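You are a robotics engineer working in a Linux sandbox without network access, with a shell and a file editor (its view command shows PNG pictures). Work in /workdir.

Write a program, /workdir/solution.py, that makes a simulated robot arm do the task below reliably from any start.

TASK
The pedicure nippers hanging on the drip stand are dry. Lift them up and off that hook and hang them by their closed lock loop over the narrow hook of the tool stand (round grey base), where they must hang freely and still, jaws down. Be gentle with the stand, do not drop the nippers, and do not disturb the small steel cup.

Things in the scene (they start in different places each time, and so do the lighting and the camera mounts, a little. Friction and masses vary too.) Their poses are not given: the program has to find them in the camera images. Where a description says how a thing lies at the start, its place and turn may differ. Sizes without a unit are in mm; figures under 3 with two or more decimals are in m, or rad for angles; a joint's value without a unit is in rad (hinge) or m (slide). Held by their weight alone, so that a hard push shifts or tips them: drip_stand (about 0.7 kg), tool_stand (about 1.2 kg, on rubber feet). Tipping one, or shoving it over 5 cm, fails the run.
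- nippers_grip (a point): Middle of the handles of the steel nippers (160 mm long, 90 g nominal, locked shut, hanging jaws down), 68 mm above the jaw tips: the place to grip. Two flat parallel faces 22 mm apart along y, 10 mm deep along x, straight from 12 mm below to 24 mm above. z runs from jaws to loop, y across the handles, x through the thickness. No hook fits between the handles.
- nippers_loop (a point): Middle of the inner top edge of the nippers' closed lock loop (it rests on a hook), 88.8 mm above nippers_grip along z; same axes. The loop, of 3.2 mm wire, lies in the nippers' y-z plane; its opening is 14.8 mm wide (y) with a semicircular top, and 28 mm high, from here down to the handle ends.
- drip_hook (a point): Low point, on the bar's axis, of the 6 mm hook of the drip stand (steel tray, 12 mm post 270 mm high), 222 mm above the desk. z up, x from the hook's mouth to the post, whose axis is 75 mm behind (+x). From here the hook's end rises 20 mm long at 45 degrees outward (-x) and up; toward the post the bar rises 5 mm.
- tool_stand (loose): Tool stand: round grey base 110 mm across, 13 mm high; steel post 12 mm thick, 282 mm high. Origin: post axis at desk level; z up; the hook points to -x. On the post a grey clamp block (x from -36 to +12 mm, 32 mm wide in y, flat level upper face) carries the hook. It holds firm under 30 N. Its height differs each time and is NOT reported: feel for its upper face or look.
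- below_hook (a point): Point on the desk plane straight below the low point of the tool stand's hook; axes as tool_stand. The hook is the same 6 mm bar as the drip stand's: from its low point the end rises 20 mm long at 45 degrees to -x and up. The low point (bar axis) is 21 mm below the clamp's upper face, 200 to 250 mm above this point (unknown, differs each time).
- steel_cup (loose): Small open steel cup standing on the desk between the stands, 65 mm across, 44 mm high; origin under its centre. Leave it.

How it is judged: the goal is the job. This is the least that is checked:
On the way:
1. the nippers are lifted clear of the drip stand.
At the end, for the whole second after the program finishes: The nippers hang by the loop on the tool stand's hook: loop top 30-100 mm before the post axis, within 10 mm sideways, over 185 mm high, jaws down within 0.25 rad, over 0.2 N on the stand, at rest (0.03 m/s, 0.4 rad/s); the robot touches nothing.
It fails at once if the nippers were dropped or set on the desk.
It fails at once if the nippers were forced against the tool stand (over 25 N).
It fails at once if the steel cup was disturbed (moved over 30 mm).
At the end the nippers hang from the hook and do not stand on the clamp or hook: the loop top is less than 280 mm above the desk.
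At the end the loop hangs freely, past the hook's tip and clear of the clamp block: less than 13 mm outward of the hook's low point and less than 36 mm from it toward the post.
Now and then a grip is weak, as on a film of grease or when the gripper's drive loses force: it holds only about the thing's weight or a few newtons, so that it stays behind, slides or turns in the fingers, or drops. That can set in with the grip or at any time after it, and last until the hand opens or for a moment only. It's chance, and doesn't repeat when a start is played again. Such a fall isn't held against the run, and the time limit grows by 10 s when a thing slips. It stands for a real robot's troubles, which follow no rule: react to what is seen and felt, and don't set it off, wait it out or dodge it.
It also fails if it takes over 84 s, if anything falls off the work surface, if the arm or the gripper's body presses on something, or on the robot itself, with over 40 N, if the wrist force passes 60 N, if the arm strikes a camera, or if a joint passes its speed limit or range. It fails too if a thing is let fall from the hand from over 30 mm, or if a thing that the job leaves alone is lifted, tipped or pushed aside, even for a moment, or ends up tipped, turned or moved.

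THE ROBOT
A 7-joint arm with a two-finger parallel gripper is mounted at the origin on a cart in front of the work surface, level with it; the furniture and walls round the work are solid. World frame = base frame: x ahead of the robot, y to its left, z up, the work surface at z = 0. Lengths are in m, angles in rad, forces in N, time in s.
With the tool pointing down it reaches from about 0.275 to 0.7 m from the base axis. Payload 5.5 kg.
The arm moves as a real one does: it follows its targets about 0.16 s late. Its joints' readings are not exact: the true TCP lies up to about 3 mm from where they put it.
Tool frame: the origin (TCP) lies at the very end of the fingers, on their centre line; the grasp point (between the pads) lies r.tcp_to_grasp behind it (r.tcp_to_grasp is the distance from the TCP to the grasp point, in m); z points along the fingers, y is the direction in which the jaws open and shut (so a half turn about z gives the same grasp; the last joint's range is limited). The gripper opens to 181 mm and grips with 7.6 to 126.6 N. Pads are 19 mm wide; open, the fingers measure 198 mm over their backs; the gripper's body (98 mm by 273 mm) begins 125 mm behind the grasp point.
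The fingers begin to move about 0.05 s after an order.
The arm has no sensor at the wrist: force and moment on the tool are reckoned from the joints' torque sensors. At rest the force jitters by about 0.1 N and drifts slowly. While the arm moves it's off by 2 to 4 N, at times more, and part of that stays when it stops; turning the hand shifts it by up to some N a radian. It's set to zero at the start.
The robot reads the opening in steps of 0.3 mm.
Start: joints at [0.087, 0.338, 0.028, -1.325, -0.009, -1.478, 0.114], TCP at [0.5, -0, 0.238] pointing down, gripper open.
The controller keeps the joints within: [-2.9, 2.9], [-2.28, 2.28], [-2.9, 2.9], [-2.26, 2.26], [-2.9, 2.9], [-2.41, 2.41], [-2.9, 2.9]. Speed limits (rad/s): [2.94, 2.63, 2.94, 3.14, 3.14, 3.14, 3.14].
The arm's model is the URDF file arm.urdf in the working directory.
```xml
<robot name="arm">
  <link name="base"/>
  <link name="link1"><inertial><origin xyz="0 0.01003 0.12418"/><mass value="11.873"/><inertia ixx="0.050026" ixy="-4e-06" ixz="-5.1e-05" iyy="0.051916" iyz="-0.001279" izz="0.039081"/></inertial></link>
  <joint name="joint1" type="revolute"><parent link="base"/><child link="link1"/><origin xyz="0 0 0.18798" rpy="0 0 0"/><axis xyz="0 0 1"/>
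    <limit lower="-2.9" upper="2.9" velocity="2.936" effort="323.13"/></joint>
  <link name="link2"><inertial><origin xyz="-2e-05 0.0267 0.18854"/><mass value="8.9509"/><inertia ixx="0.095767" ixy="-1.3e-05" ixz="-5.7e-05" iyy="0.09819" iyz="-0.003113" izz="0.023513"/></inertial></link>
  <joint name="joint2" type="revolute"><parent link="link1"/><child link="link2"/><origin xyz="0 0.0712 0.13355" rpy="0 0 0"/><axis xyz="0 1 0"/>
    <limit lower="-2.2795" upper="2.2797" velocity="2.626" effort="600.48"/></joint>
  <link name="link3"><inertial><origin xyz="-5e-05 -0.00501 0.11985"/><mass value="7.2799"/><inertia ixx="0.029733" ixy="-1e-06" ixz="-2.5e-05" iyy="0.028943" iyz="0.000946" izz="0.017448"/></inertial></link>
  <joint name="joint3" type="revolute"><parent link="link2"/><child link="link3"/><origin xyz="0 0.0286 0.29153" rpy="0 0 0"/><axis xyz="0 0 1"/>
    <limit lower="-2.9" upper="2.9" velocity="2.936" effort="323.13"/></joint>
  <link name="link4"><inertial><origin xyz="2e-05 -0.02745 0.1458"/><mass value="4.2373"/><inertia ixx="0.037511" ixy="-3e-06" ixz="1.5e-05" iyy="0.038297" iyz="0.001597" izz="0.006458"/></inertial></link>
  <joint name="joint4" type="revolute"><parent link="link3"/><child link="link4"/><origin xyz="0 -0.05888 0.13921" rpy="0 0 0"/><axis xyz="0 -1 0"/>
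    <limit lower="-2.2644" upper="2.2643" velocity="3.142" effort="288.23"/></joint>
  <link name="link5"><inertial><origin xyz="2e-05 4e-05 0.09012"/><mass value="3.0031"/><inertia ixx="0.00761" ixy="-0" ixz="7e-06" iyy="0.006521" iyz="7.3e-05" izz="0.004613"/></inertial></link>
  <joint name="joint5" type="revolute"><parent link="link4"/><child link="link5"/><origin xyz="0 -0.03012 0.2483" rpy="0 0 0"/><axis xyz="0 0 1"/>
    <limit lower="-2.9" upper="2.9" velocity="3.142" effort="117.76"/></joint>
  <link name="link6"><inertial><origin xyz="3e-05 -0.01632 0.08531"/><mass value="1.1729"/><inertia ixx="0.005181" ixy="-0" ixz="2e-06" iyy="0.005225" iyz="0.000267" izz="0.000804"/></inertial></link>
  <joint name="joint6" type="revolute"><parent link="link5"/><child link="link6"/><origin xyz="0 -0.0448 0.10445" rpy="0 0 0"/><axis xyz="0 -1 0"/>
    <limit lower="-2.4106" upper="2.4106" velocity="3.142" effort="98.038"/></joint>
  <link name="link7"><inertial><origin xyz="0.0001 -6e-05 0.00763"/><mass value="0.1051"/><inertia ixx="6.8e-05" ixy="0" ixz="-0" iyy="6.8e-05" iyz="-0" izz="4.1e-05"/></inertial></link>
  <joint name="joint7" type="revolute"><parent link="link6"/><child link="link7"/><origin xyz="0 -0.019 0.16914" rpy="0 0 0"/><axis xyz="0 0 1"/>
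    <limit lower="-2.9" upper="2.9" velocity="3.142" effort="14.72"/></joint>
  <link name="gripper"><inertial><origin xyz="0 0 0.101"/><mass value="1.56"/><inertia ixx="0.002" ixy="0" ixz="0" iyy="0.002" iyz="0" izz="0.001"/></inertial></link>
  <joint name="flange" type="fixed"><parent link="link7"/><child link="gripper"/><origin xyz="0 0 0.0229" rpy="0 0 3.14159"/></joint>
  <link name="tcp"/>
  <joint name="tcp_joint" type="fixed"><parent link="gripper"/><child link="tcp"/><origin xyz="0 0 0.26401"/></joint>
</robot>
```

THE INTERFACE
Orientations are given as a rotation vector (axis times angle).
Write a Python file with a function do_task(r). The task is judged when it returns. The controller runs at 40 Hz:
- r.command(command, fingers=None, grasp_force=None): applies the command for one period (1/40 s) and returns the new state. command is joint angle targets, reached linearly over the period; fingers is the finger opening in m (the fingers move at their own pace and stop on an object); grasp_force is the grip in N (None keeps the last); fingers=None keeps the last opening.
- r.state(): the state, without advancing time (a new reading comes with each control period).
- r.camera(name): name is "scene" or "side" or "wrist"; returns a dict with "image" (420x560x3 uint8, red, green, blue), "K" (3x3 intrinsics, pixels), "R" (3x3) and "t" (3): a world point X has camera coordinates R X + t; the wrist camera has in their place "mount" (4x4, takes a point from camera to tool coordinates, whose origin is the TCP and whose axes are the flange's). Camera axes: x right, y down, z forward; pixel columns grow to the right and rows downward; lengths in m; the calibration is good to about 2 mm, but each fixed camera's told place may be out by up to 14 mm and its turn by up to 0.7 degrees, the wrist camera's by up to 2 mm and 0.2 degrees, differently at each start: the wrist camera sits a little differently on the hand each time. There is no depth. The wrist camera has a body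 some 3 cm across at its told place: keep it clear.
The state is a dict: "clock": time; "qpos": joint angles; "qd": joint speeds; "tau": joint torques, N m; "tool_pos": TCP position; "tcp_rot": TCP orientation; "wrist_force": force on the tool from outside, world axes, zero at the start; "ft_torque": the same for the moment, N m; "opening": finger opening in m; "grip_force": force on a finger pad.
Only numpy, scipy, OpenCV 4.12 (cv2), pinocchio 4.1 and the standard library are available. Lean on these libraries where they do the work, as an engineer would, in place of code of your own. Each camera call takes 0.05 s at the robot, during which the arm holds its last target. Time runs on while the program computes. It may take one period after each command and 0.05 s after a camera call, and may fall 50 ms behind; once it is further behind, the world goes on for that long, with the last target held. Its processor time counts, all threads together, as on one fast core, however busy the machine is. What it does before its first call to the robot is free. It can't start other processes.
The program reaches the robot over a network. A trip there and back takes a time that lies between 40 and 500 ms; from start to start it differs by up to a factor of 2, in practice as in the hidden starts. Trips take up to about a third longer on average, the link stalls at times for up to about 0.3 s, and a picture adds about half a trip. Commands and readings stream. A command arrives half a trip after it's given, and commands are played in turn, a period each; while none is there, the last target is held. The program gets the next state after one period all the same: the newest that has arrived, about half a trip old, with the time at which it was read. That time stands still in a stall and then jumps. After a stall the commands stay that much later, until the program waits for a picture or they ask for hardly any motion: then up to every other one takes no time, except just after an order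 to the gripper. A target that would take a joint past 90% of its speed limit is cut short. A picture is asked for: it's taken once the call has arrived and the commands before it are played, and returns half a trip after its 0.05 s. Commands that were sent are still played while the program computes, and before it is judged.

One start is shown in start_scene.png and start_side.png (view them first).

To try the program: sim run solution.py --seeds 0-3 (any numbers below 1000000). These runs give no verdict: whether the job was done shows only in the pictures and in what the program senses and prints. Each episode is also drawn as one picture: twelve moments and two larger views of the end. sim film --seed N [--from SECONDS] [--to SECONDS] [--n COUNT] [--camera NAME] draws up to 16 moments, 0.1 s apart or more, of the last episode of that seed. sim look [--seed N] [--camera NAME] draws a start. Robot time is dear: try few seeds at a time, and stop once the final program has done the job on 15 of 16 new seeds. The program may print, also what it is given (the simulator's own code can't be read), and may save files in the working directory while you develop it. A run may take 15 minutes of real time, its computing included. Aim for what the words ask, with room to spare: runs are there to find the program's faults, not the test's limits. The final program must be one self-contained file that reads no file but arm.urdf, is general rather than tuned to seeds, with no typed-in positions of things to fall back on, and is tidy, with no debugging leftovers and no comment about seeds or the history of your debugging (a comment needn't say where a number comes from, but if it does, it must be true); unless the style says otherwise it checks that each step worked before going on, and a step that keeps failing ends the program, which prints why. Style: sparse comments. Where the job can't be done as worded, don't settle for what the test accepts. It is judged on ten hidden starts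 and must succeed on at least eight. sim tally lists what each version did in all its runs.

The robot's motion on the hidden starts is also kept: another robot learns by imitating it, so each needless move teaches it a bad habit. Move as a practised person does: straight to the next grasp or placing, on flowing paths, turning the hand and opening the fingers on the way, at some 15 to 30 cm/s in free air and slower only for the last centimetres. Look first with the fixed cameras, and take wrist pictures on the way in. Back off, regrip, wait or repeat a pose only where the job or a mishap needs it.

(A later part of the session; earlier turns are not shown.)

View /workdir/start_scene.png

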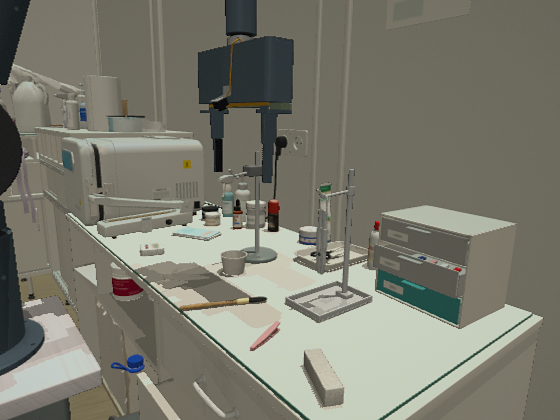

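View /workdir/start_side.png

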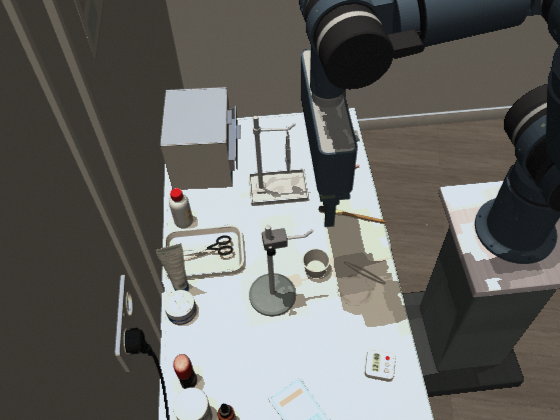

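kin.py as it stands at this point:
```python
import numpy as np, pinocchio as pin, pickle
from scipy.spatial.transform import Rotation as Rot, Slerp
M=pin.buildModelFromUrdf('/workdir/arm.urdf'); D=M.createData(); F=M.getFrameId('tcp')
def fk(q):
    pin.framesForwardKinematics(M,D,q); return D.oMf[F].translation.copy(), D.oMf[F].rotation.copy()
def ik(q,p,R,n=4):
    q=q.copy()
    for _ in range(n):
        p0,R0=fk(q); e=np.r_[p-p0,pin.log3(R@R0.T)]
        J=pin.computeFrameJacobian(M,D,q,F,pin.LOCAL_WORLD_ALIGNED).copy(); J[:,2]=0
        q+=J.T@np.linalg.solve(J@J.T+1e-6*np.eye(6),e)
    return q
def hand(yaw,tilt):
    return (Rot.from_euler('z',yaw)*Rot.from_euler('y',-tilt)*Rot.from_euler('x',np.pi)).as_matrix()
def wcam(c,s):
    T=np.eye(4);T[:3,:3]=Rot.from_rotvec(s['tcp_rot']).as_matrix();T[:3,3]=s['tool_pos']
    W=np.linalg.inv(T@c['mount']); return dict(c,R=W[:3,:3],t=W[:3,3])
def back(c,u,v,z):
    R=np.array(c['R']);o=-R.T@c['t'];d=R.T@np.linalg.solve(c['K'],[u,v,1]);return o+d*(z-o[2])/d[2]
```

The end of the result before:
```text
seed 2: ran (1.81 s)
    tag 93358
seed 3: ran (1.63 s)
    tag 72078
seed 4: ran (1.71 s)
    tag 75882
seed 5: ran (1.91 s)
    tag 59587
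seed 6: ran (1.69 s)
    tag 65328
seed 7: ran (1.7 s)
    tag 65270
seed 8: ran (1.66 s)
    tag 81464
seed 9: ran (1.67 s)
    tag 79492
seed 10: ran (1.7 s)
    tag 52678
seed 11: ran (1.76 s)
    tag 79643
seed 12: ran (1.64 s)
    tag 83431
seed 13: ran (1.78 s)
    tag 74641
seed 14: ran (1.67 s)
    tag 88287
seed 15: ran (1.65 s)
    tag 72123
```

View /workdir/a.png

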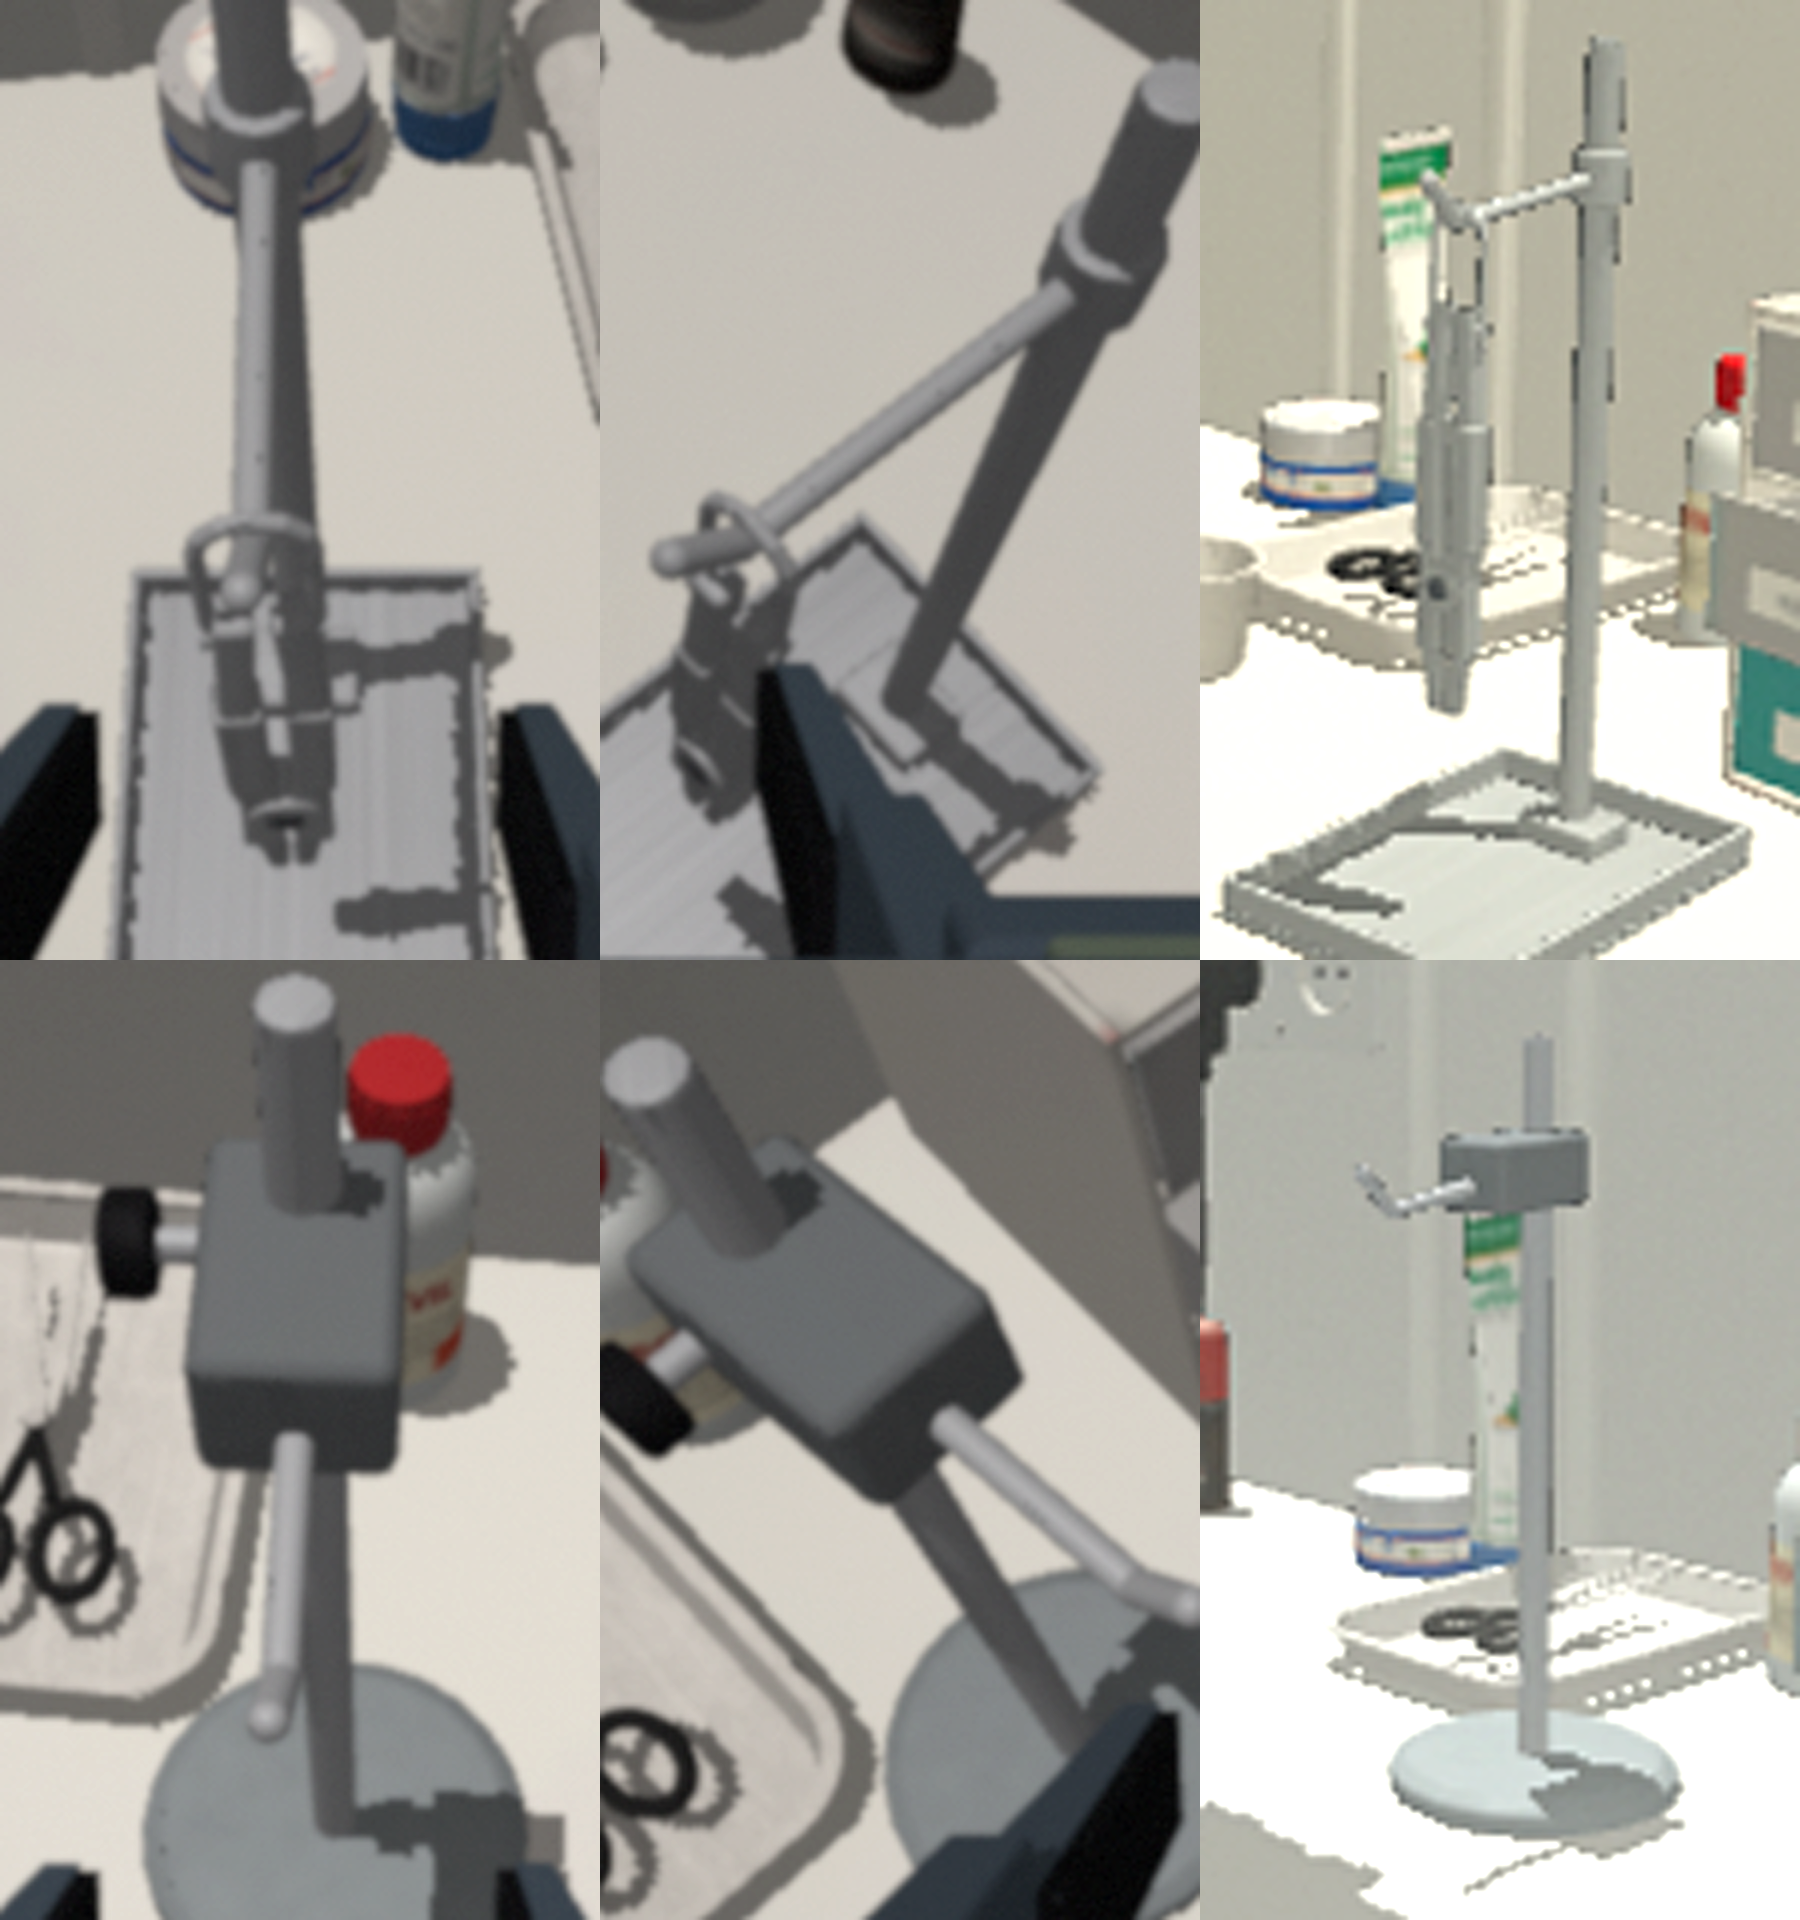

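```bash
cd /workdir; i=0; for t in 56129 56596 93358 72078 75882 59587 65328 65270 81464 79492 52678 79643 83431 74641 88287 72123; do mv data/start_$t.pkl data/s$i.pkl; i=$((i+1)); done
python3 -c "
from kin import *;import cv2
np.set_printoptions(precision=1,suppress=True)
o=[wcam(*x) for x in pickle.load(open('data/close0.pkl','rb'))]
def tri(*obs):
  A=np.zeros((3,3));b=np.zeros(3);L=[]
  for c,u,v in obs:
    R=c['R'];p=-R.T@c['t'];d=R.T@np.linalg.solve(c['K'],[u,v,1]);d/=np.linalg.norm(d);P=np.eye(3)-np.outer(d,d);A+=P;b+=P@p;L.append((P,p))
  x=np.linalg.solve(A,b);return x*1e3,round(1e3*np.linalg.norm(L[0][0]@(x-L[0][1])),2)
a=lambda x,y:(o[3],180+x/4-.4,50+y/4-.4);b=lambda x,y:(o[4],265+(x-600)/4-.4,60+y/4-.4)
c=lambda x,y:(o[9],180+x/4-.4,(y-960)/4-.4);d=lambda x,y:(o[10],60+(x-600)/4-.4,40+(y-960)/4-.4)
print('tip',tri(a(238,587),b(669,557)));print('bar',tri(a(258,168),b(1062,293)));print('top',tri((o[3],241,31),b(1172,90)));print('loop',tri(a(252,522),b(745,520)))
print('tray',tri(a(133,570),b(860,513)),tri(a(481,569),b(1102,770)))
print('tip',tri(c(267,1718),d(1187,1605)));print('bar',tri(c(293,1440),d(945,1420)));print('top',tri(c(294,1003),d(647,1072)));print('low',tri(c(280,1672),d(1130,1585)))
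print('clamp bottom',tri(c(397,1470),d(1024,1380)),tri(c(200,1468),d(885,1503)));print('knob',tri(c(128,1242),d(640,1400)))
for u in((218,105),(302,105),(304,230),(217,229)):print(back(o[0],*u,.014)*1e3)
s=pickle.load(open('data/s1.pkl','rb'))['scene']
p=lambda x,y:(290+(x-1200)/6-.4,155+y/6-.4)
B=back(s,*p(1577,815),.012);print(B*1e3)
def at(px,B):
  R=s['R'];o=-R.T@s['t'];d=R.T@np.linalg.solve(s['K'],[*px,1]);k=(B-o)[:2]@d[:2]/(d[:2]@d[:2]);return (o+k*d)*1e3
for x,y in((1607,40),(1603,152),(1601,205)):print('post',at(p(x,y),B))
N=B-.075*np.array([1,0.1,0])
for x,y in((1463,208),(1458,310),(1455,425),(1450,550),(1437,588),(1447,655),(1445,712),(1418,480),(1488,480),(1428,380),(1483,380),(1420,620),(1478,620),(1428,700),(1465,700)):print('nip',x,y,at(p(x,y),N))
C=back(s,*p(1225,912),0);print(at(p(1226,878),C))
I=[pickle.load(open('data/s%d.pkl'%i,'rb'))['wrist']['image'][:300,:,::-1] for i in range(1,16)]
cv2.imwrite('a.png',np.vstack([np.hstack(I[i:i+3]) for i in range(0,15,3)]))
"
```

View /workdir/a.png

```text
tip (array([553.7, 162.2, 225.2]), np.float64(1.4))
bar (array([637.8, 150.4, 215.1]), np.float64(1.62))
top (array([643.3, 149.1, 261.9]), np.float64(0.94))
loop (array([568. , 159.4, 218.9]), np.float64(0.87))
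tray (array([685.3, 197.3, -13.8]), np.float64(2.25)) (array([669.6,  92.7, -11.3]), np.float64(1.92))
tip (array([ 571.6, -131.2,  230.5]), np.float64(1.08))
bar (array([ 626.8, -127.1,  221.2]), np.float64(0.96))
top (array([ 664.9, -124.4,  272.6]), np.float64(0.92))
low (array([ 587.2, -130.1,  215.2]), np.float64(0.78))
clamp bottom (array([ 632.1, -143.5,  208. ]), np.float64(0.75)) (array([ 625.2, -111.8,  214.6]), np.float64(1.61))
knob (array([659.5, -95.1, 227.2]), np.float64(0.82))
[675.1 193.   14. ]
[660.6  92.9  14. ]
[511.5 113.5  14. ]
[527. 213.  14.]
[ 619.7 -231.5   12. ]
post [ 619.6 -231.4  268.1]
post [ 619.7 -231.5  233.3]
post [ 619.7 -231.5  216.6]
nip 1463 208 [ 547.5 -241.9  224.6]
nip 1458 310 [ 547.  -241.4  194.2]
nip 1455 425 [ 547.1 -241.4  159.3]
nip 1450 550 [ 546.7 -241.1  120.5]
nip 1437 588 [ 544.2 -238.5  108.4]
nip 1447 655 [ 546.7 -241.    87.2]
nip 1445 712 [ 546.6 -240.9   68.9]
nip 1418 480 [ 539.7 -233.9  142. ]
nip 1488 480 [ 554.  -248.9  142.8]
nip 1428 380 [ 541.3 -235.5  172.8]
nip 1483 380 [ 552.4 -247.1  173.3]
nip 1420 620 [ 540.8 -235.1   98. ]
nip 1478 620 [ 552.8 -247.6   98.9]
nip 1428 700 [ 542.9 -237.2   72.5]
nip 1465 700 [ 550.6 -245.2   73.1]
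[ 498.2 -195.2   11.5]
```

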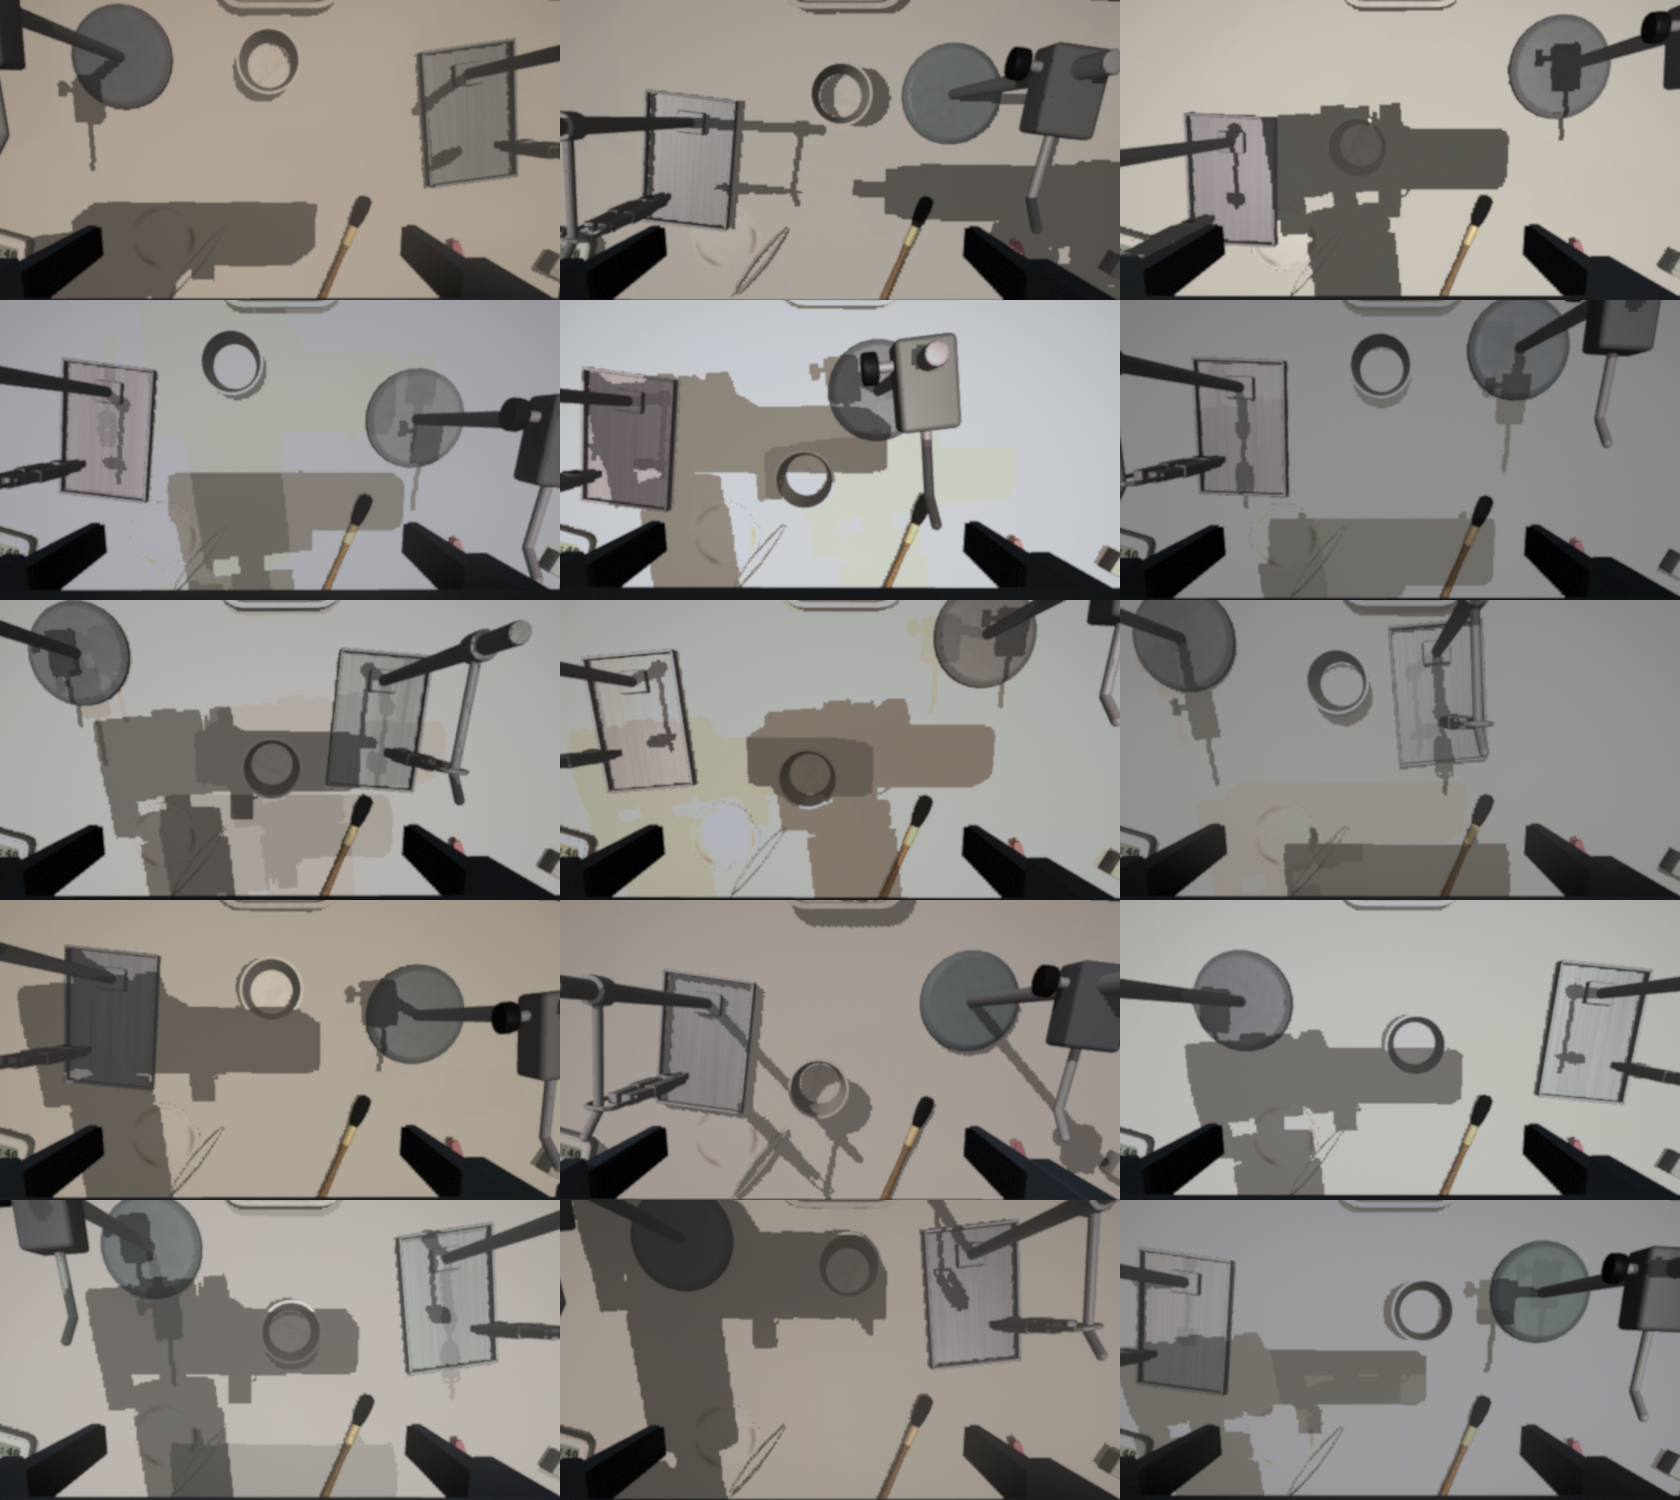

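```bash
cd /workdir; cat > vis.py <<'E'
import cv2
import numpy as np
import pinocchio as pin
from scipy.interpolate import BSpline
from scipy.spatial import ConvexHull
from scipy.spatial.transform import Rotation

cv2.setNumThreads(1)
MM = 1e-3
UP = np.array([0.0, 0.0, 1.0])


def pose(position=(0, 0, 0), rotvec=(0, 0, 0)):
    T = np.eye(4)
    T[:3, :3] = pin.exp3(np.array(rotvec, float))
    T[:3, 3] = position
    return T


def apply(T, points):
    return np.asarray(points) @ T[:3, :3].T + T[:3, 3]


inv = np.linalg.inv


# ---------------------------------------------------------------- shapes (mm)

class Solid:
    """Convex part. 'dark' parts are mostly darker than what lies behind them."""

    def __init__(self, vertices, dark=False, weight=1.0, slides=False):
        self.vertices = np.array(vertices, float) * MM
        self.planes = np.unique(ConvexHull(self.vertices).equations.round(6), axis=0)
        self.dark, self.weight, self.slides = dark, weight, slides


def rod(a, b, radius, sides=16):
    axis = np.subtract(b, a)
    u, v = np.linalg.svd(axis[None])[2][1:]
    angle = np.arange(sides)[:, None] * 2 * np.pi / sides
    ring = radius * (np.cos(angle) * u + np.sin(angle) * v)
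    return np.vstack([ring + a, ring + b])


def ball(centre, radius):
    k = np.arange(60) + 0.5
    z, angle = 1 - k / 30, k * np.pi * (3 - 5 ** 0.5)
    s = np.sqrt(1 - z * z)
    return np.c_[s * np.cos(angle), s * np.sin(angle), z] * radius + centre


def box(xs, ys, zs, rounding=0):
    spans = [(lo + rounding, hi - rounding) for lo, hi in (xs, ys, zs)]
    corners = np.array(np.meshgrid(*spans)).reshape(3, -1).T
    return np.vstack([ball(c, rounding) for c in corners]) if rounding else corners


def hook(z, root_x, **kind):
    low, tip = (-75, 0, z), (-89.1, 0, z + 14.1)
    return [Solid(rod(low, (root_x, 0, z + 5), 3), **kind),
            Solid(np.vstack([rod(low, tip, 3), ball(tip, 3)]), **kind)]


def nippers():
    parts = [Solid(box((-5, 5), (-11, 11), (-13, 24))),
             Solid(box((-4.5, 4.5), (-9.5, 9.5), (-47, -13))),
             Solid(np.vstack([box((-3, 3), (-7, 7), (-48, -47)), box((-3, 3), (-5, 5), (-68, -67))])),
             Solid(box((-4, 4), (-9, 9), (24, 60)))]
    wire = [(0, 9 * np.cos(a), 81.4 + 9 * np.sin(a)) for a in np.linspace(0, np.pi, 7)]
    wire = [(0, 9, 60)] + wire + [(0, -9, 60)]
    return parts + [Solid(rod(a, b, 1.6, 8)) for a, b in zip(wire, wire[1:])]


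DRIP_STAND = [Solid(box((-120, 30), (-50, 50), (0, 12)), dark=True, weight=0.5),
              Solid(rod((0, 0, 12), (0, 0, 270), 6), dark=True),
              Solid(rod((0, 0, 219), (0, 0, 235), 8.5), dark=True)] + hook(222, 0)
TOOL_STAND = [Solid(rod((0, 0, 2), (0, 0, 12), 55, 40), dark=True),
              Solid(rod((0, 0, 13), (0, 0, 282), 6), dark=True),
              Solid(box((-36, 12), (-16, 16), (-7, 21), 3), dark=True, slides=True),
              Solid(rod((0, 24, 7), (0, 34, 7), 10), dark=True, weight=0.3, slides=True)
              ] + hook(0, -34, slides=True)
NIPPERS = nippers()


# ---------------------------------------------------------------- vision

class View:
    def __init__(self, shot, tool=None, opening=0.0):
        self.K = np.array(shot["K"])
        self.tool = tool
        self.valid = np.zeros(shot["image"].shape[:2], np.uint8)
        self.valid[2:-2, 2:-2] = 1
        if tool is None:
            self.T = np.vstack([np.c_[shot["R"], shot["t"]], [0, 0, 0, 1]])
        else:
            self.T = inv(tool @ np.array(shot["mount"]))
        level = cv2.GaussianBlur(np.log(shot["image"].astype(np.float32) + 15), (0, 0), 0.6)
        self.gx = cv2.Sobel(level, -1, 1, 0, scale=1 / 8)
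        self.gy = cv2.Sobel(level, -1, 0, 1, scale=1 / 8)

    def pixels(self, in_camera):
        return in_camera[..., :2] / in_camera[..., 2:] * np.diag(self.K)[:2] + self.K[:2, 2]


def outline(parts, T, view, slide=0.0, spacing=3.0):
    """Visible silhouette points of a model at T (model to camera): point, image normal, part."""
    eye = inv(T)[:3, 3]
    points, normals, owner, bounds = [], [], [], []
    for i, part in enumerate(parts):
        V = part.vertices + UP * slide * part.slides
        C = apply(T, V)
        C[:, 2] = np.maximum(C[:, 2], 0.03)
        uv = view.pixels(C)
        ring = cv2.convexHull(uv.astype(np.float32), returnPoints=False)[:, 0]
        a, b = ring, np.roll(ring, -1)
        d = uv[b] - uv[a]
        length = np.hypot(*d.T)
        end = np.cumsum(length)
        s = np.arange(spacing / 2, end[-1], spacing)
        k = np.searchsorted(end, s)
        f = 1 - (end[k] - s) / length[k]
        f = f * C[a[k], 2] / (f * C[a[k], 2] + (1 - f) * C[b[k], 2])
        points.append(V[a[k]] + f[:, None] * (V[b[k]] - V[a[k]]))
        normals.append(np.c_[d[k, 1], -d[k, 0]] / length[k, None])
        owner.append(np.full(len(s), i))
        bounds.append((uv.min(0) - 2, uv.max(0) + 2))
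    points, normals, owner = map(np.concatenate, (points, normals, owner))
    uv = view.pixels(apply(T, points))
    seen = np.ones(len(points), bool)
    for i, (part, (lo, hi)) in enumerate(zip(parts, bounds)):
        near = np.flatnonzero(seen & (owner != i) & (uv > lo).all(1) & (uv < hi).all(1))
        n, offset = part.planes[:, :3], part.planes[:, 3] - 0.3 * MM
        rate = (points[near] - eye) @ n.T + 1e-12
        hit = -(n @ (eye - UP * slide * part.slides) + offset) / rate
        enter, leave = np.where(rate < 0, hit, 0).max(1), np.where(rate > 0, hit, 1).min(1)
        seen[near[enter < np.minimum(leave, 1)]] = False
    return points[seen], normals[seen], owner[seen]
E
cat > bundle.py <<'E'
from vis import *
import kin,pickle,sys
from scipy.optimize import least_squares
np.set_printoptions(precision=2,suppress=True,linewidth=150)
d=pickle.load(open('data/s0.pkl','rb'))
o=[(d['wrist'],d['s'])]+pickle.load(open('data/close0.pkl','rb'))
V=[View(c,pose(s['tool_pos'],s['tcp_rot'])) for c,s in o]
x0=np.r_[.64,.145,-.143,.657,-.125,.1,.222,np.zeros(6+4+7)]
def T_(x,i):
    p,R=kin.fk(o[i][1]['qpos']+x[17:24]);T=np.eye(4);T[:3,:3]=R;T[:3,3]=p
    return pose(x[7:10],x[10:13])@inv(T@o[i][0]['mount'])
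def O_(x,m): return pose((x[3*m],x[3*m+1],0),(0,0,x[3*m+2]))
def proj(x,i,m,P,sl):
    C=apply(T_(x,i)@O_(x,m),P+sl[:,None]*UP*x[6]);n=C[:,:2]/C[:,2:];n=n*(1+x[16]*np.minimum((n**2).sum(1),1))[:,None]*(1+x[13]);return n*V[i].K[0,0]+V[i].K[:2,2]+x[14:16]
for name,sig in (('mount',[.002]*3+[.003]*3+[1e-7]*4+[1e-7]*7),('mount+q',[.002]*3+[.003]*3+[1e-7]*4+[.002]*7),('all',[.002]*3+[.003]*3+[.02,3,3,.1]+[.002]*7)):
  x=x0.copy()
  for L in (10,8,6,4,3,3,2,2):
    obs=[]
    for i,v in enumerate(V):
      for m,parts in enumerate((DRIP_STAND,TOOL_STAND)):
        P,N,ow=outline(parts,T_(x,i)@O_(x,m),v,x[6]);sl=np.array([p.slides for p in parts])[ow]*1.;P=P-sl[:,None]*UP*x[6]
        uv=proj(x,i,m,P,sl);ok=(uv>3).all(1)&(uv<[556,225]).all(1)
        if ok.sum()<3: continue
        P,N,ow,sl,uv=P[ok],N[ok],ow[ok],sl[ok],uv[ok]
        s=np.arange(-L,L+.01,.25);g=(uv[:,None]+s[:,None]*N[:,None]).astype(np.float32)
        e=cv2.remap(v.gx,g,None,2)*N[:,0,None,None]+cv2.remap(v.gy,g,None,2)*N[:,1,None,None]
        dk=np.array([p.dark for p in parts])[ow];e=np.where(dk[:,None],e.mean(2),abs(e).mean(2))
        k=e.argmax(1);ok=(k>0)&(k<len(s)-1)&(e.max(1)>.02)
        obs.append((i,m,P[ok],sl[ok],N[ok],(uv+s[k,None]*N)[ok],ow[ok]))
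    res=lambda x:[((t-proj(x,i,m,P,sl))*N).sum(1) for i,m,P,sl,N,t,ow in obs]
    x=least_squares(lambda x:np.r_[np.concatenate(res(x)),x[7:]/sig],x,loss='soft_l1',f_scale=.7,x_scale=np.r_[[.01]*7,sig],max_nfev=8).x
  r=np.concatenate(res(x));print(name,len(r),np.median(abs(r)),'\n',x[:7]*1e3,x[7:13]*1e3,x[13:17]*[100,1,1,100],x[17:]*1e3)
for m in (0,1):
  for j in range(6):
    z=np.concatenate([r[ob[6]==j] for r,ob in zip(res(x),obs) if ob[1]==m])
    if len(z):print(m,j,len(z),np.median(z).round(2),z.std().round(2))
I=[]
for i,x0_ in ((1,150),(4,150),(5,230),(7,150),(10,150),(11,40)):
  im=cv2.convertScaleAbs(cv2.resize(o[i][0]['image'][...,::-1],None,fx=3,fy=3,interpolation=2),alpha=1.4)
  for m,parts in enumerate((DRIP_STAND,TOOL_STAND)):
    P,N,ow=outline(parts,T_(x,i)@O_(x,m),V[i],x[6])
    for u in proj(x,i,m,P,0*ow): cv2.circle(im,tuple(np.int32(np.round(u*3+1))),1,(0,0,255),-1)
  P,N,ow=outline(NIPPERS,T_(x,i)@O_(x,0)@pose((-.073,0,.1362)),V[i])
  for u in proj(x,i,0,P+[-.073,0,.1362],0*ow): cv2.circle(im,tuple(np.int32(np.round(u*3+1))),1,(0,255,0),-1)
  I.append(im[:840,x0_*3:x0_*3+630])
cv2.imwrite('a.png',np.vstack([np.hstack(I[:3]),np.hstack(I[3:])]))
E
OMP_NUM_THREADS=1 python3 bundle.py
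```

View /workdir/a.png

```text
mount 3797 0.6043578624849427 
 [ 642.91  148.14 -139.07  659.64 -125.12   77.28  232.15] [-0.01  3.85  4.08 -2.08  2.43 -5.63] [-0.  0. -0. -0.] [-0. -0.  0.  0.  0.  0.  0.]
mount+q 4203 0.4655690991039623 
 [ 639.68  150.3  -137.65  657.89 -122.99   72.59  232.4 ] [ 0.97  0.32  0.48 -0.98 -1.77  2.01] [-0.  0. -0. -0.] [ 0.   -8.41  0.57  2.52  5.07 -4.52 -1.  ]
all 4345 0.4771886926515234 
 [ 639.31  152.7  -131.57  658.61 -121.07   82.26  229.53] [ 0.7  -0.19 -6.98 -1.17 -7.31  1.29] [-1.51  2.4  -0.13 -1.15] [ 0.   -6.56  4.52  4.81  4.41 -5.74 -0.8 ]
0 0 979 -0.01 0.69
0 1 506 -0.52 0.64
0 2 97 0.46 0.84
0 3 446 -0.25 0.71
0 4 85 0.28 0.8
1 0 967 -0.25 0.44
1 1 550 -0.27 0.64
1 2 358 -0.01 0.65
1 3 20 -0.66 0.68
1 4 251 -0.27 0.78
1 5 86 0.45 0.83
```

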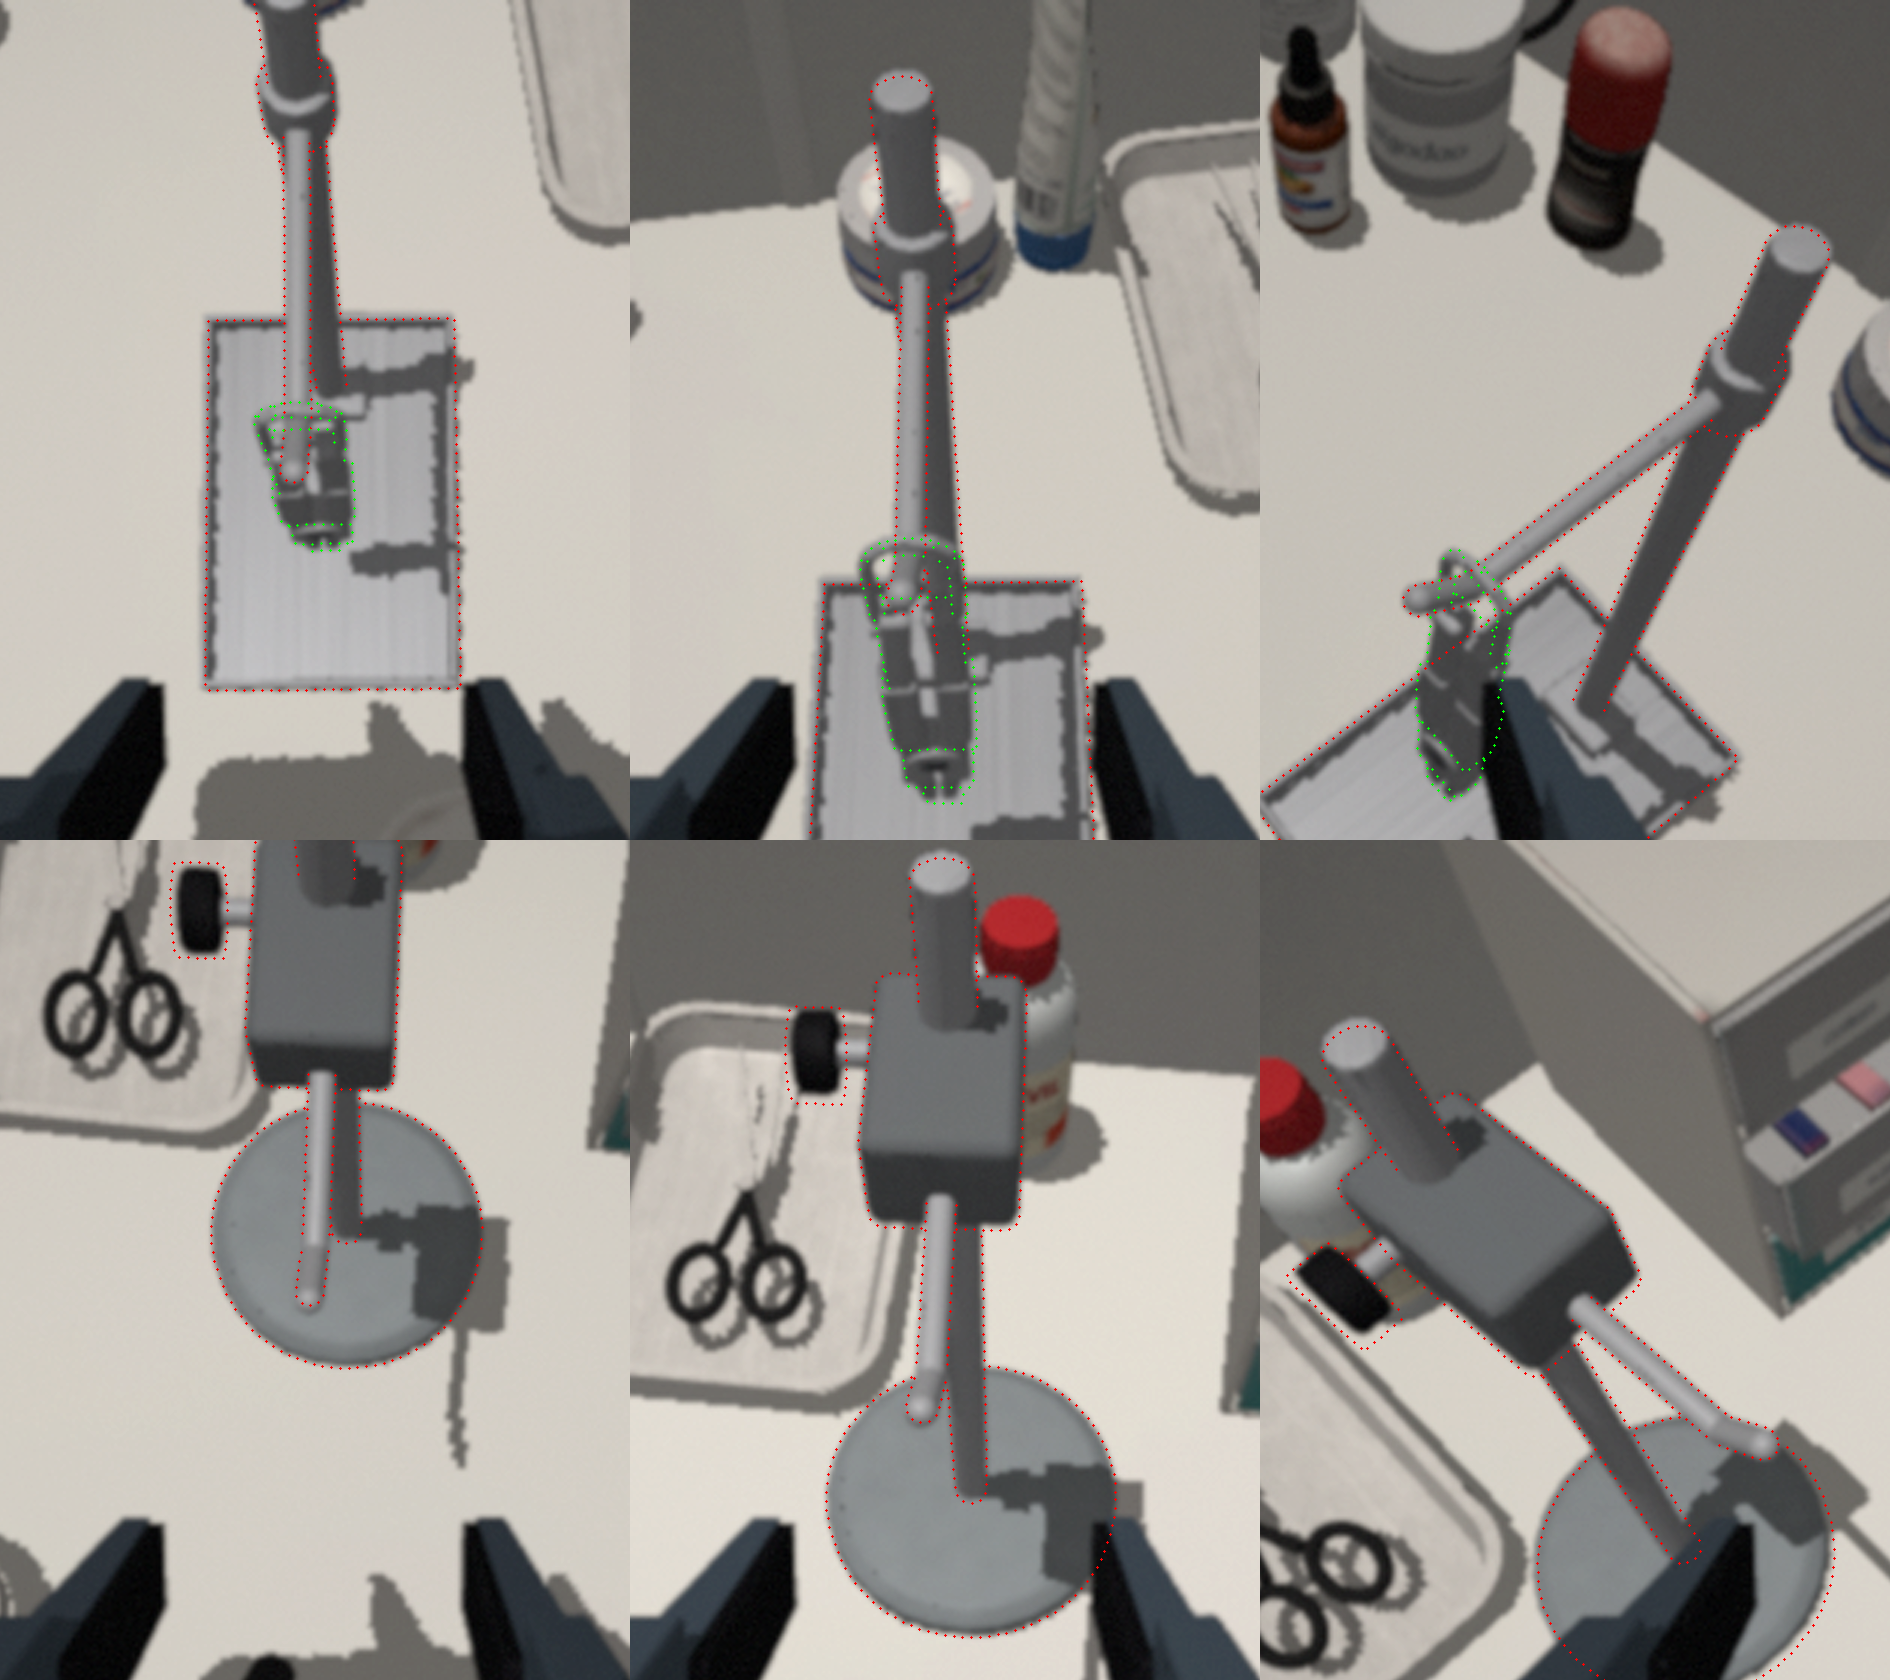

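```bash
cd /workdir; python3 - <<'E'
s=open('vis.py').read()
a=s.index("        level = cv2.Gauss");b=s.index("    def pixels")
s=s[:a]+'''        image = cv2.GaussianBlur(shot["image"].astype(np.float32), (0, 0), 0.6)
        level = 8 * (cv2.blur(image, (15, 15)) + 15)
        self.gx = cv2.Sobel(image, -1, 1, 0) / level
        self.gy = cv2.Sobel(image, -1, 0, 1) / level

'''+s[b:]
open('vis.py','w').write(s)
E
cat > dims.py <<'E'
from vis import *
import pickle,functools
from scipy.optimize import least_squares
np.set_printoptions(precision=2,suppress=True,linewidth=150)
d=pickle.load(open('data/s0.pkl','rb'))
o=[(d['wrist'],d['s'])]+pickle.load(open('data/close0.pkl','rb'))
V=[View(c,pose(s['tool_pos'],s['tcp_rot'])) for c,s in o]
D0=dict(tx0=-120,tx1=30,ty=50,tz=12,c0=219,c1=235,cr=8.5,ball=3,tipx=14.1,tipz=14.1,low=-75,rise=5,br=55,bz0=2,bz1=12,cb=-7,ky0=24,ky1=33,kz=8,kr=9,pr=6,hr=3,cw=16,f=0,k1=0)
names=list(D0)
@functools.lru_cache(200)
def verts(t):
    g=type('g',(),dict(zip(names,t)))
    def hk(z,root,x,rise):
        low,tip=(x,0,z),(x-g.tipx,0,z+g.tipz);return [rod(low,(root,0,z+rise),g.hr),rod(low,tip,g.hr),ball(tip,g.ball)]
    return ([box((g.tx0,g.tx1),(-g.ty,g.ty),(0,g.tz)),rod((0,0,12),(0,0,270),g.pr),rod((0,0,g.c0),(0,0,g.c1),g.cr)]+hk(222,0,-75,5),
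     [rod((0,0,g.bz0),(0,0,g.bz1),g.br,40),rod((0,0,13),(0,0,282),g.pr),box((-36,12),(-g.cw,g.cw),(g.cb,21),3),rod((0,g.ky0,g.kz),(0,g.ky1,g.kz),g.kr)]+hk(0,-34,g.low,g.rise))
nd=len(D0);x0=np.r_[.641,.148,-.139,.659,-.125,.077,.232,list(D0.values()),np.zeros(6+6*len(V))]
sig=np.r_[[1]*7,[3]*nd,[.003]*3+[.005]*3,([.0015]*3+[.002]*3)*len(V)]
def T_(x,i,m):
    c=x[7+nd:].reshape(-1,6);c=c[0]+c[1+i];return pose(c[:3],c[3:])@V[i].T@pose((x[3*m],x[3*m+1],0),(0,0,x[3*m+2]))
def pj(x,C,v):
    n=C[:,:2]/C[:,2:];n=n*(1+x[6+nd]/100*np.minimum((n**2).sum(1),.5))[:,None]*(1+x[5+nd]/100);return n*v.K[0,0]+v.K[:2,2]
def unpj(x,t,v):
    n=(t-v.K[:2,2])/v.K[0,0];return n*(1-x[6+nd]/100*(n**2).sum(1))[:,None]/(1+x[5+nd]/100)*v.K[0,0]+v.K[:2,2]
x=x0.copy()
for L in (4,3,3,2.5):
    mods=[[Solid(v,dark=j<3+m,slides=m and j>1) for j,v in enumerate(vs)] for m,vs in enumerate(verts(tuple(x[7:7+nd])))]
    obs=[]
    for i,v in enumerate(V):
      for m,parts in enumerate(mods):
        P,N,ow=outline(parts,T_(x,i,m),v,x[6],2)
        uv=pj(x,apply(T_(x,i,m),P),v);ok=(uv>3).all(1)&(uv<[556,225]).all(1)
        if ok.sum()<3: continue
        N,ow,uv=N[ok],ow[ok],uv[ok]
        s=np.arange(-L,L+.01,.125);g=(uv[:,None]+s[:,None]*N[:,None]).astype(np.float32)
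        e=cv2.remap(v.gx,g,None,4)*N[:,0,None,None]+cv2.remap(v.gy,g,None,4)*N[:,1,None,None]
        dk=np.array([p.dark for p in parts])[ow]&(ow==0);e=np.where(dk[:,None],e.mean(2),abs(e).mean(2))
        k=e.argmax(1);ok=(k>0)&(k<len(s)-1)&(e.max(1)>.02)
        for j in set(ow[ok]): obs.append((i,m,j,(uv+s[k,None]*N)[ok&(ow==j)]))
    def res(x):
        vs=verts(tuple(x[7:7+nd]));out=[]
        for i,m,j,t in obs:
            uv=V[i].pixels(apply(T_(x,i,m),vs[m][j]*MM+UP*x[6]*(m and j>1)));h=uv[cv2.convexHull(uv.astype('f'),returnPoints=False)[:,0]]
            dd=np.roll(h,-1,0)-h;n=np.c_[dd[:,1],-dd[:,0]]/np.hypot(*dd.T)[:,None];out.append((unpj(x,t,V[i])@n.T-(n*h).sum(1)).max(1))
        return out
    x=least_squares(lambda x:np.r_[np.concatenate(res(x)),(x-x0)/sig],x,loss='soft_l1',f_scale=.4,x_scale='jac',max_nfev=10,diff_step=None).x
r=res(x);print(np.median(abs(np.concatenate(r))),x[:7]*1e3,dict(zip(names,x[7:7+nd].round(2).tolist())));print(x[7+nd:].reshape(-1,6)*1e3)
E
time OMP_NUM_THREADS=1 python3 dims.py
```

```text
0.24575572716338456 [ 636.82  146.76 -141.86  653.71 -123.83   69.18  228.18] {'tx0': -119.34, 'tx1': 29.06, 'ty': 50.16, 'tz': 10.06, 'c0': 220.6, 'c1': 235.32, 'cr': 8.78, 'ball': 3.23, 'tipx': 12.59, 'tipz': 12.37, 'low': -73.38, 'rise': 5.86, 'br': 54.86, 'bz0': 1.27, 'bz1': 6.47, 'cb': -4.05, 'ky0': 24.1, 'ky1': 32.22, 'kz': 12.04, 'kr': 5.74, 'pr': 5.7, 'hr': 2.84, 'cw': 15.73, 'f': -0.52, 'k1': -0.04}
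[[  0.27   0.15  -1.85   2.31   0.61  -3.88]
 [  0.    -0.88  -0.63  -0.2    3.4    6.34]
 [ -3.29  -0.33   0.13   2.29   5.41   2.08]
 [ -3.    -0.6    0.87   0.37   5.45  -0.52]
 [ -2.54  -0.2    0.76   0.62   4.19  -1.42]
 [ -3.64   2.32  -0.13   2.85  -0.65  -1.11]
 [ -0.63  -0.57   0.63  -7.82   2.36   7.95]
 [ -3.1   -0.49  -1.1    0.33   4.86  -0.52]
 [  2.99   0.15  -0.66  -1.29  -0.81   1.53]
 [  2.69   0.81   0.24   0.22  -1.12  -0.57]
 [  2.71   0.28   0.03  -0.41  -1.62  -1.2 ]
 [  2.5    1.49   0.18  -1.95  -2.23   0.27]
 [  1.54  -0.07  -0.04   2.81 -12.29  -3.83]
 [  2.96   0.67  -0.62  -0.95  -0.91   0.73]]

real	0m28.011s
user	0m27.609s
sys	0m0.235s
```

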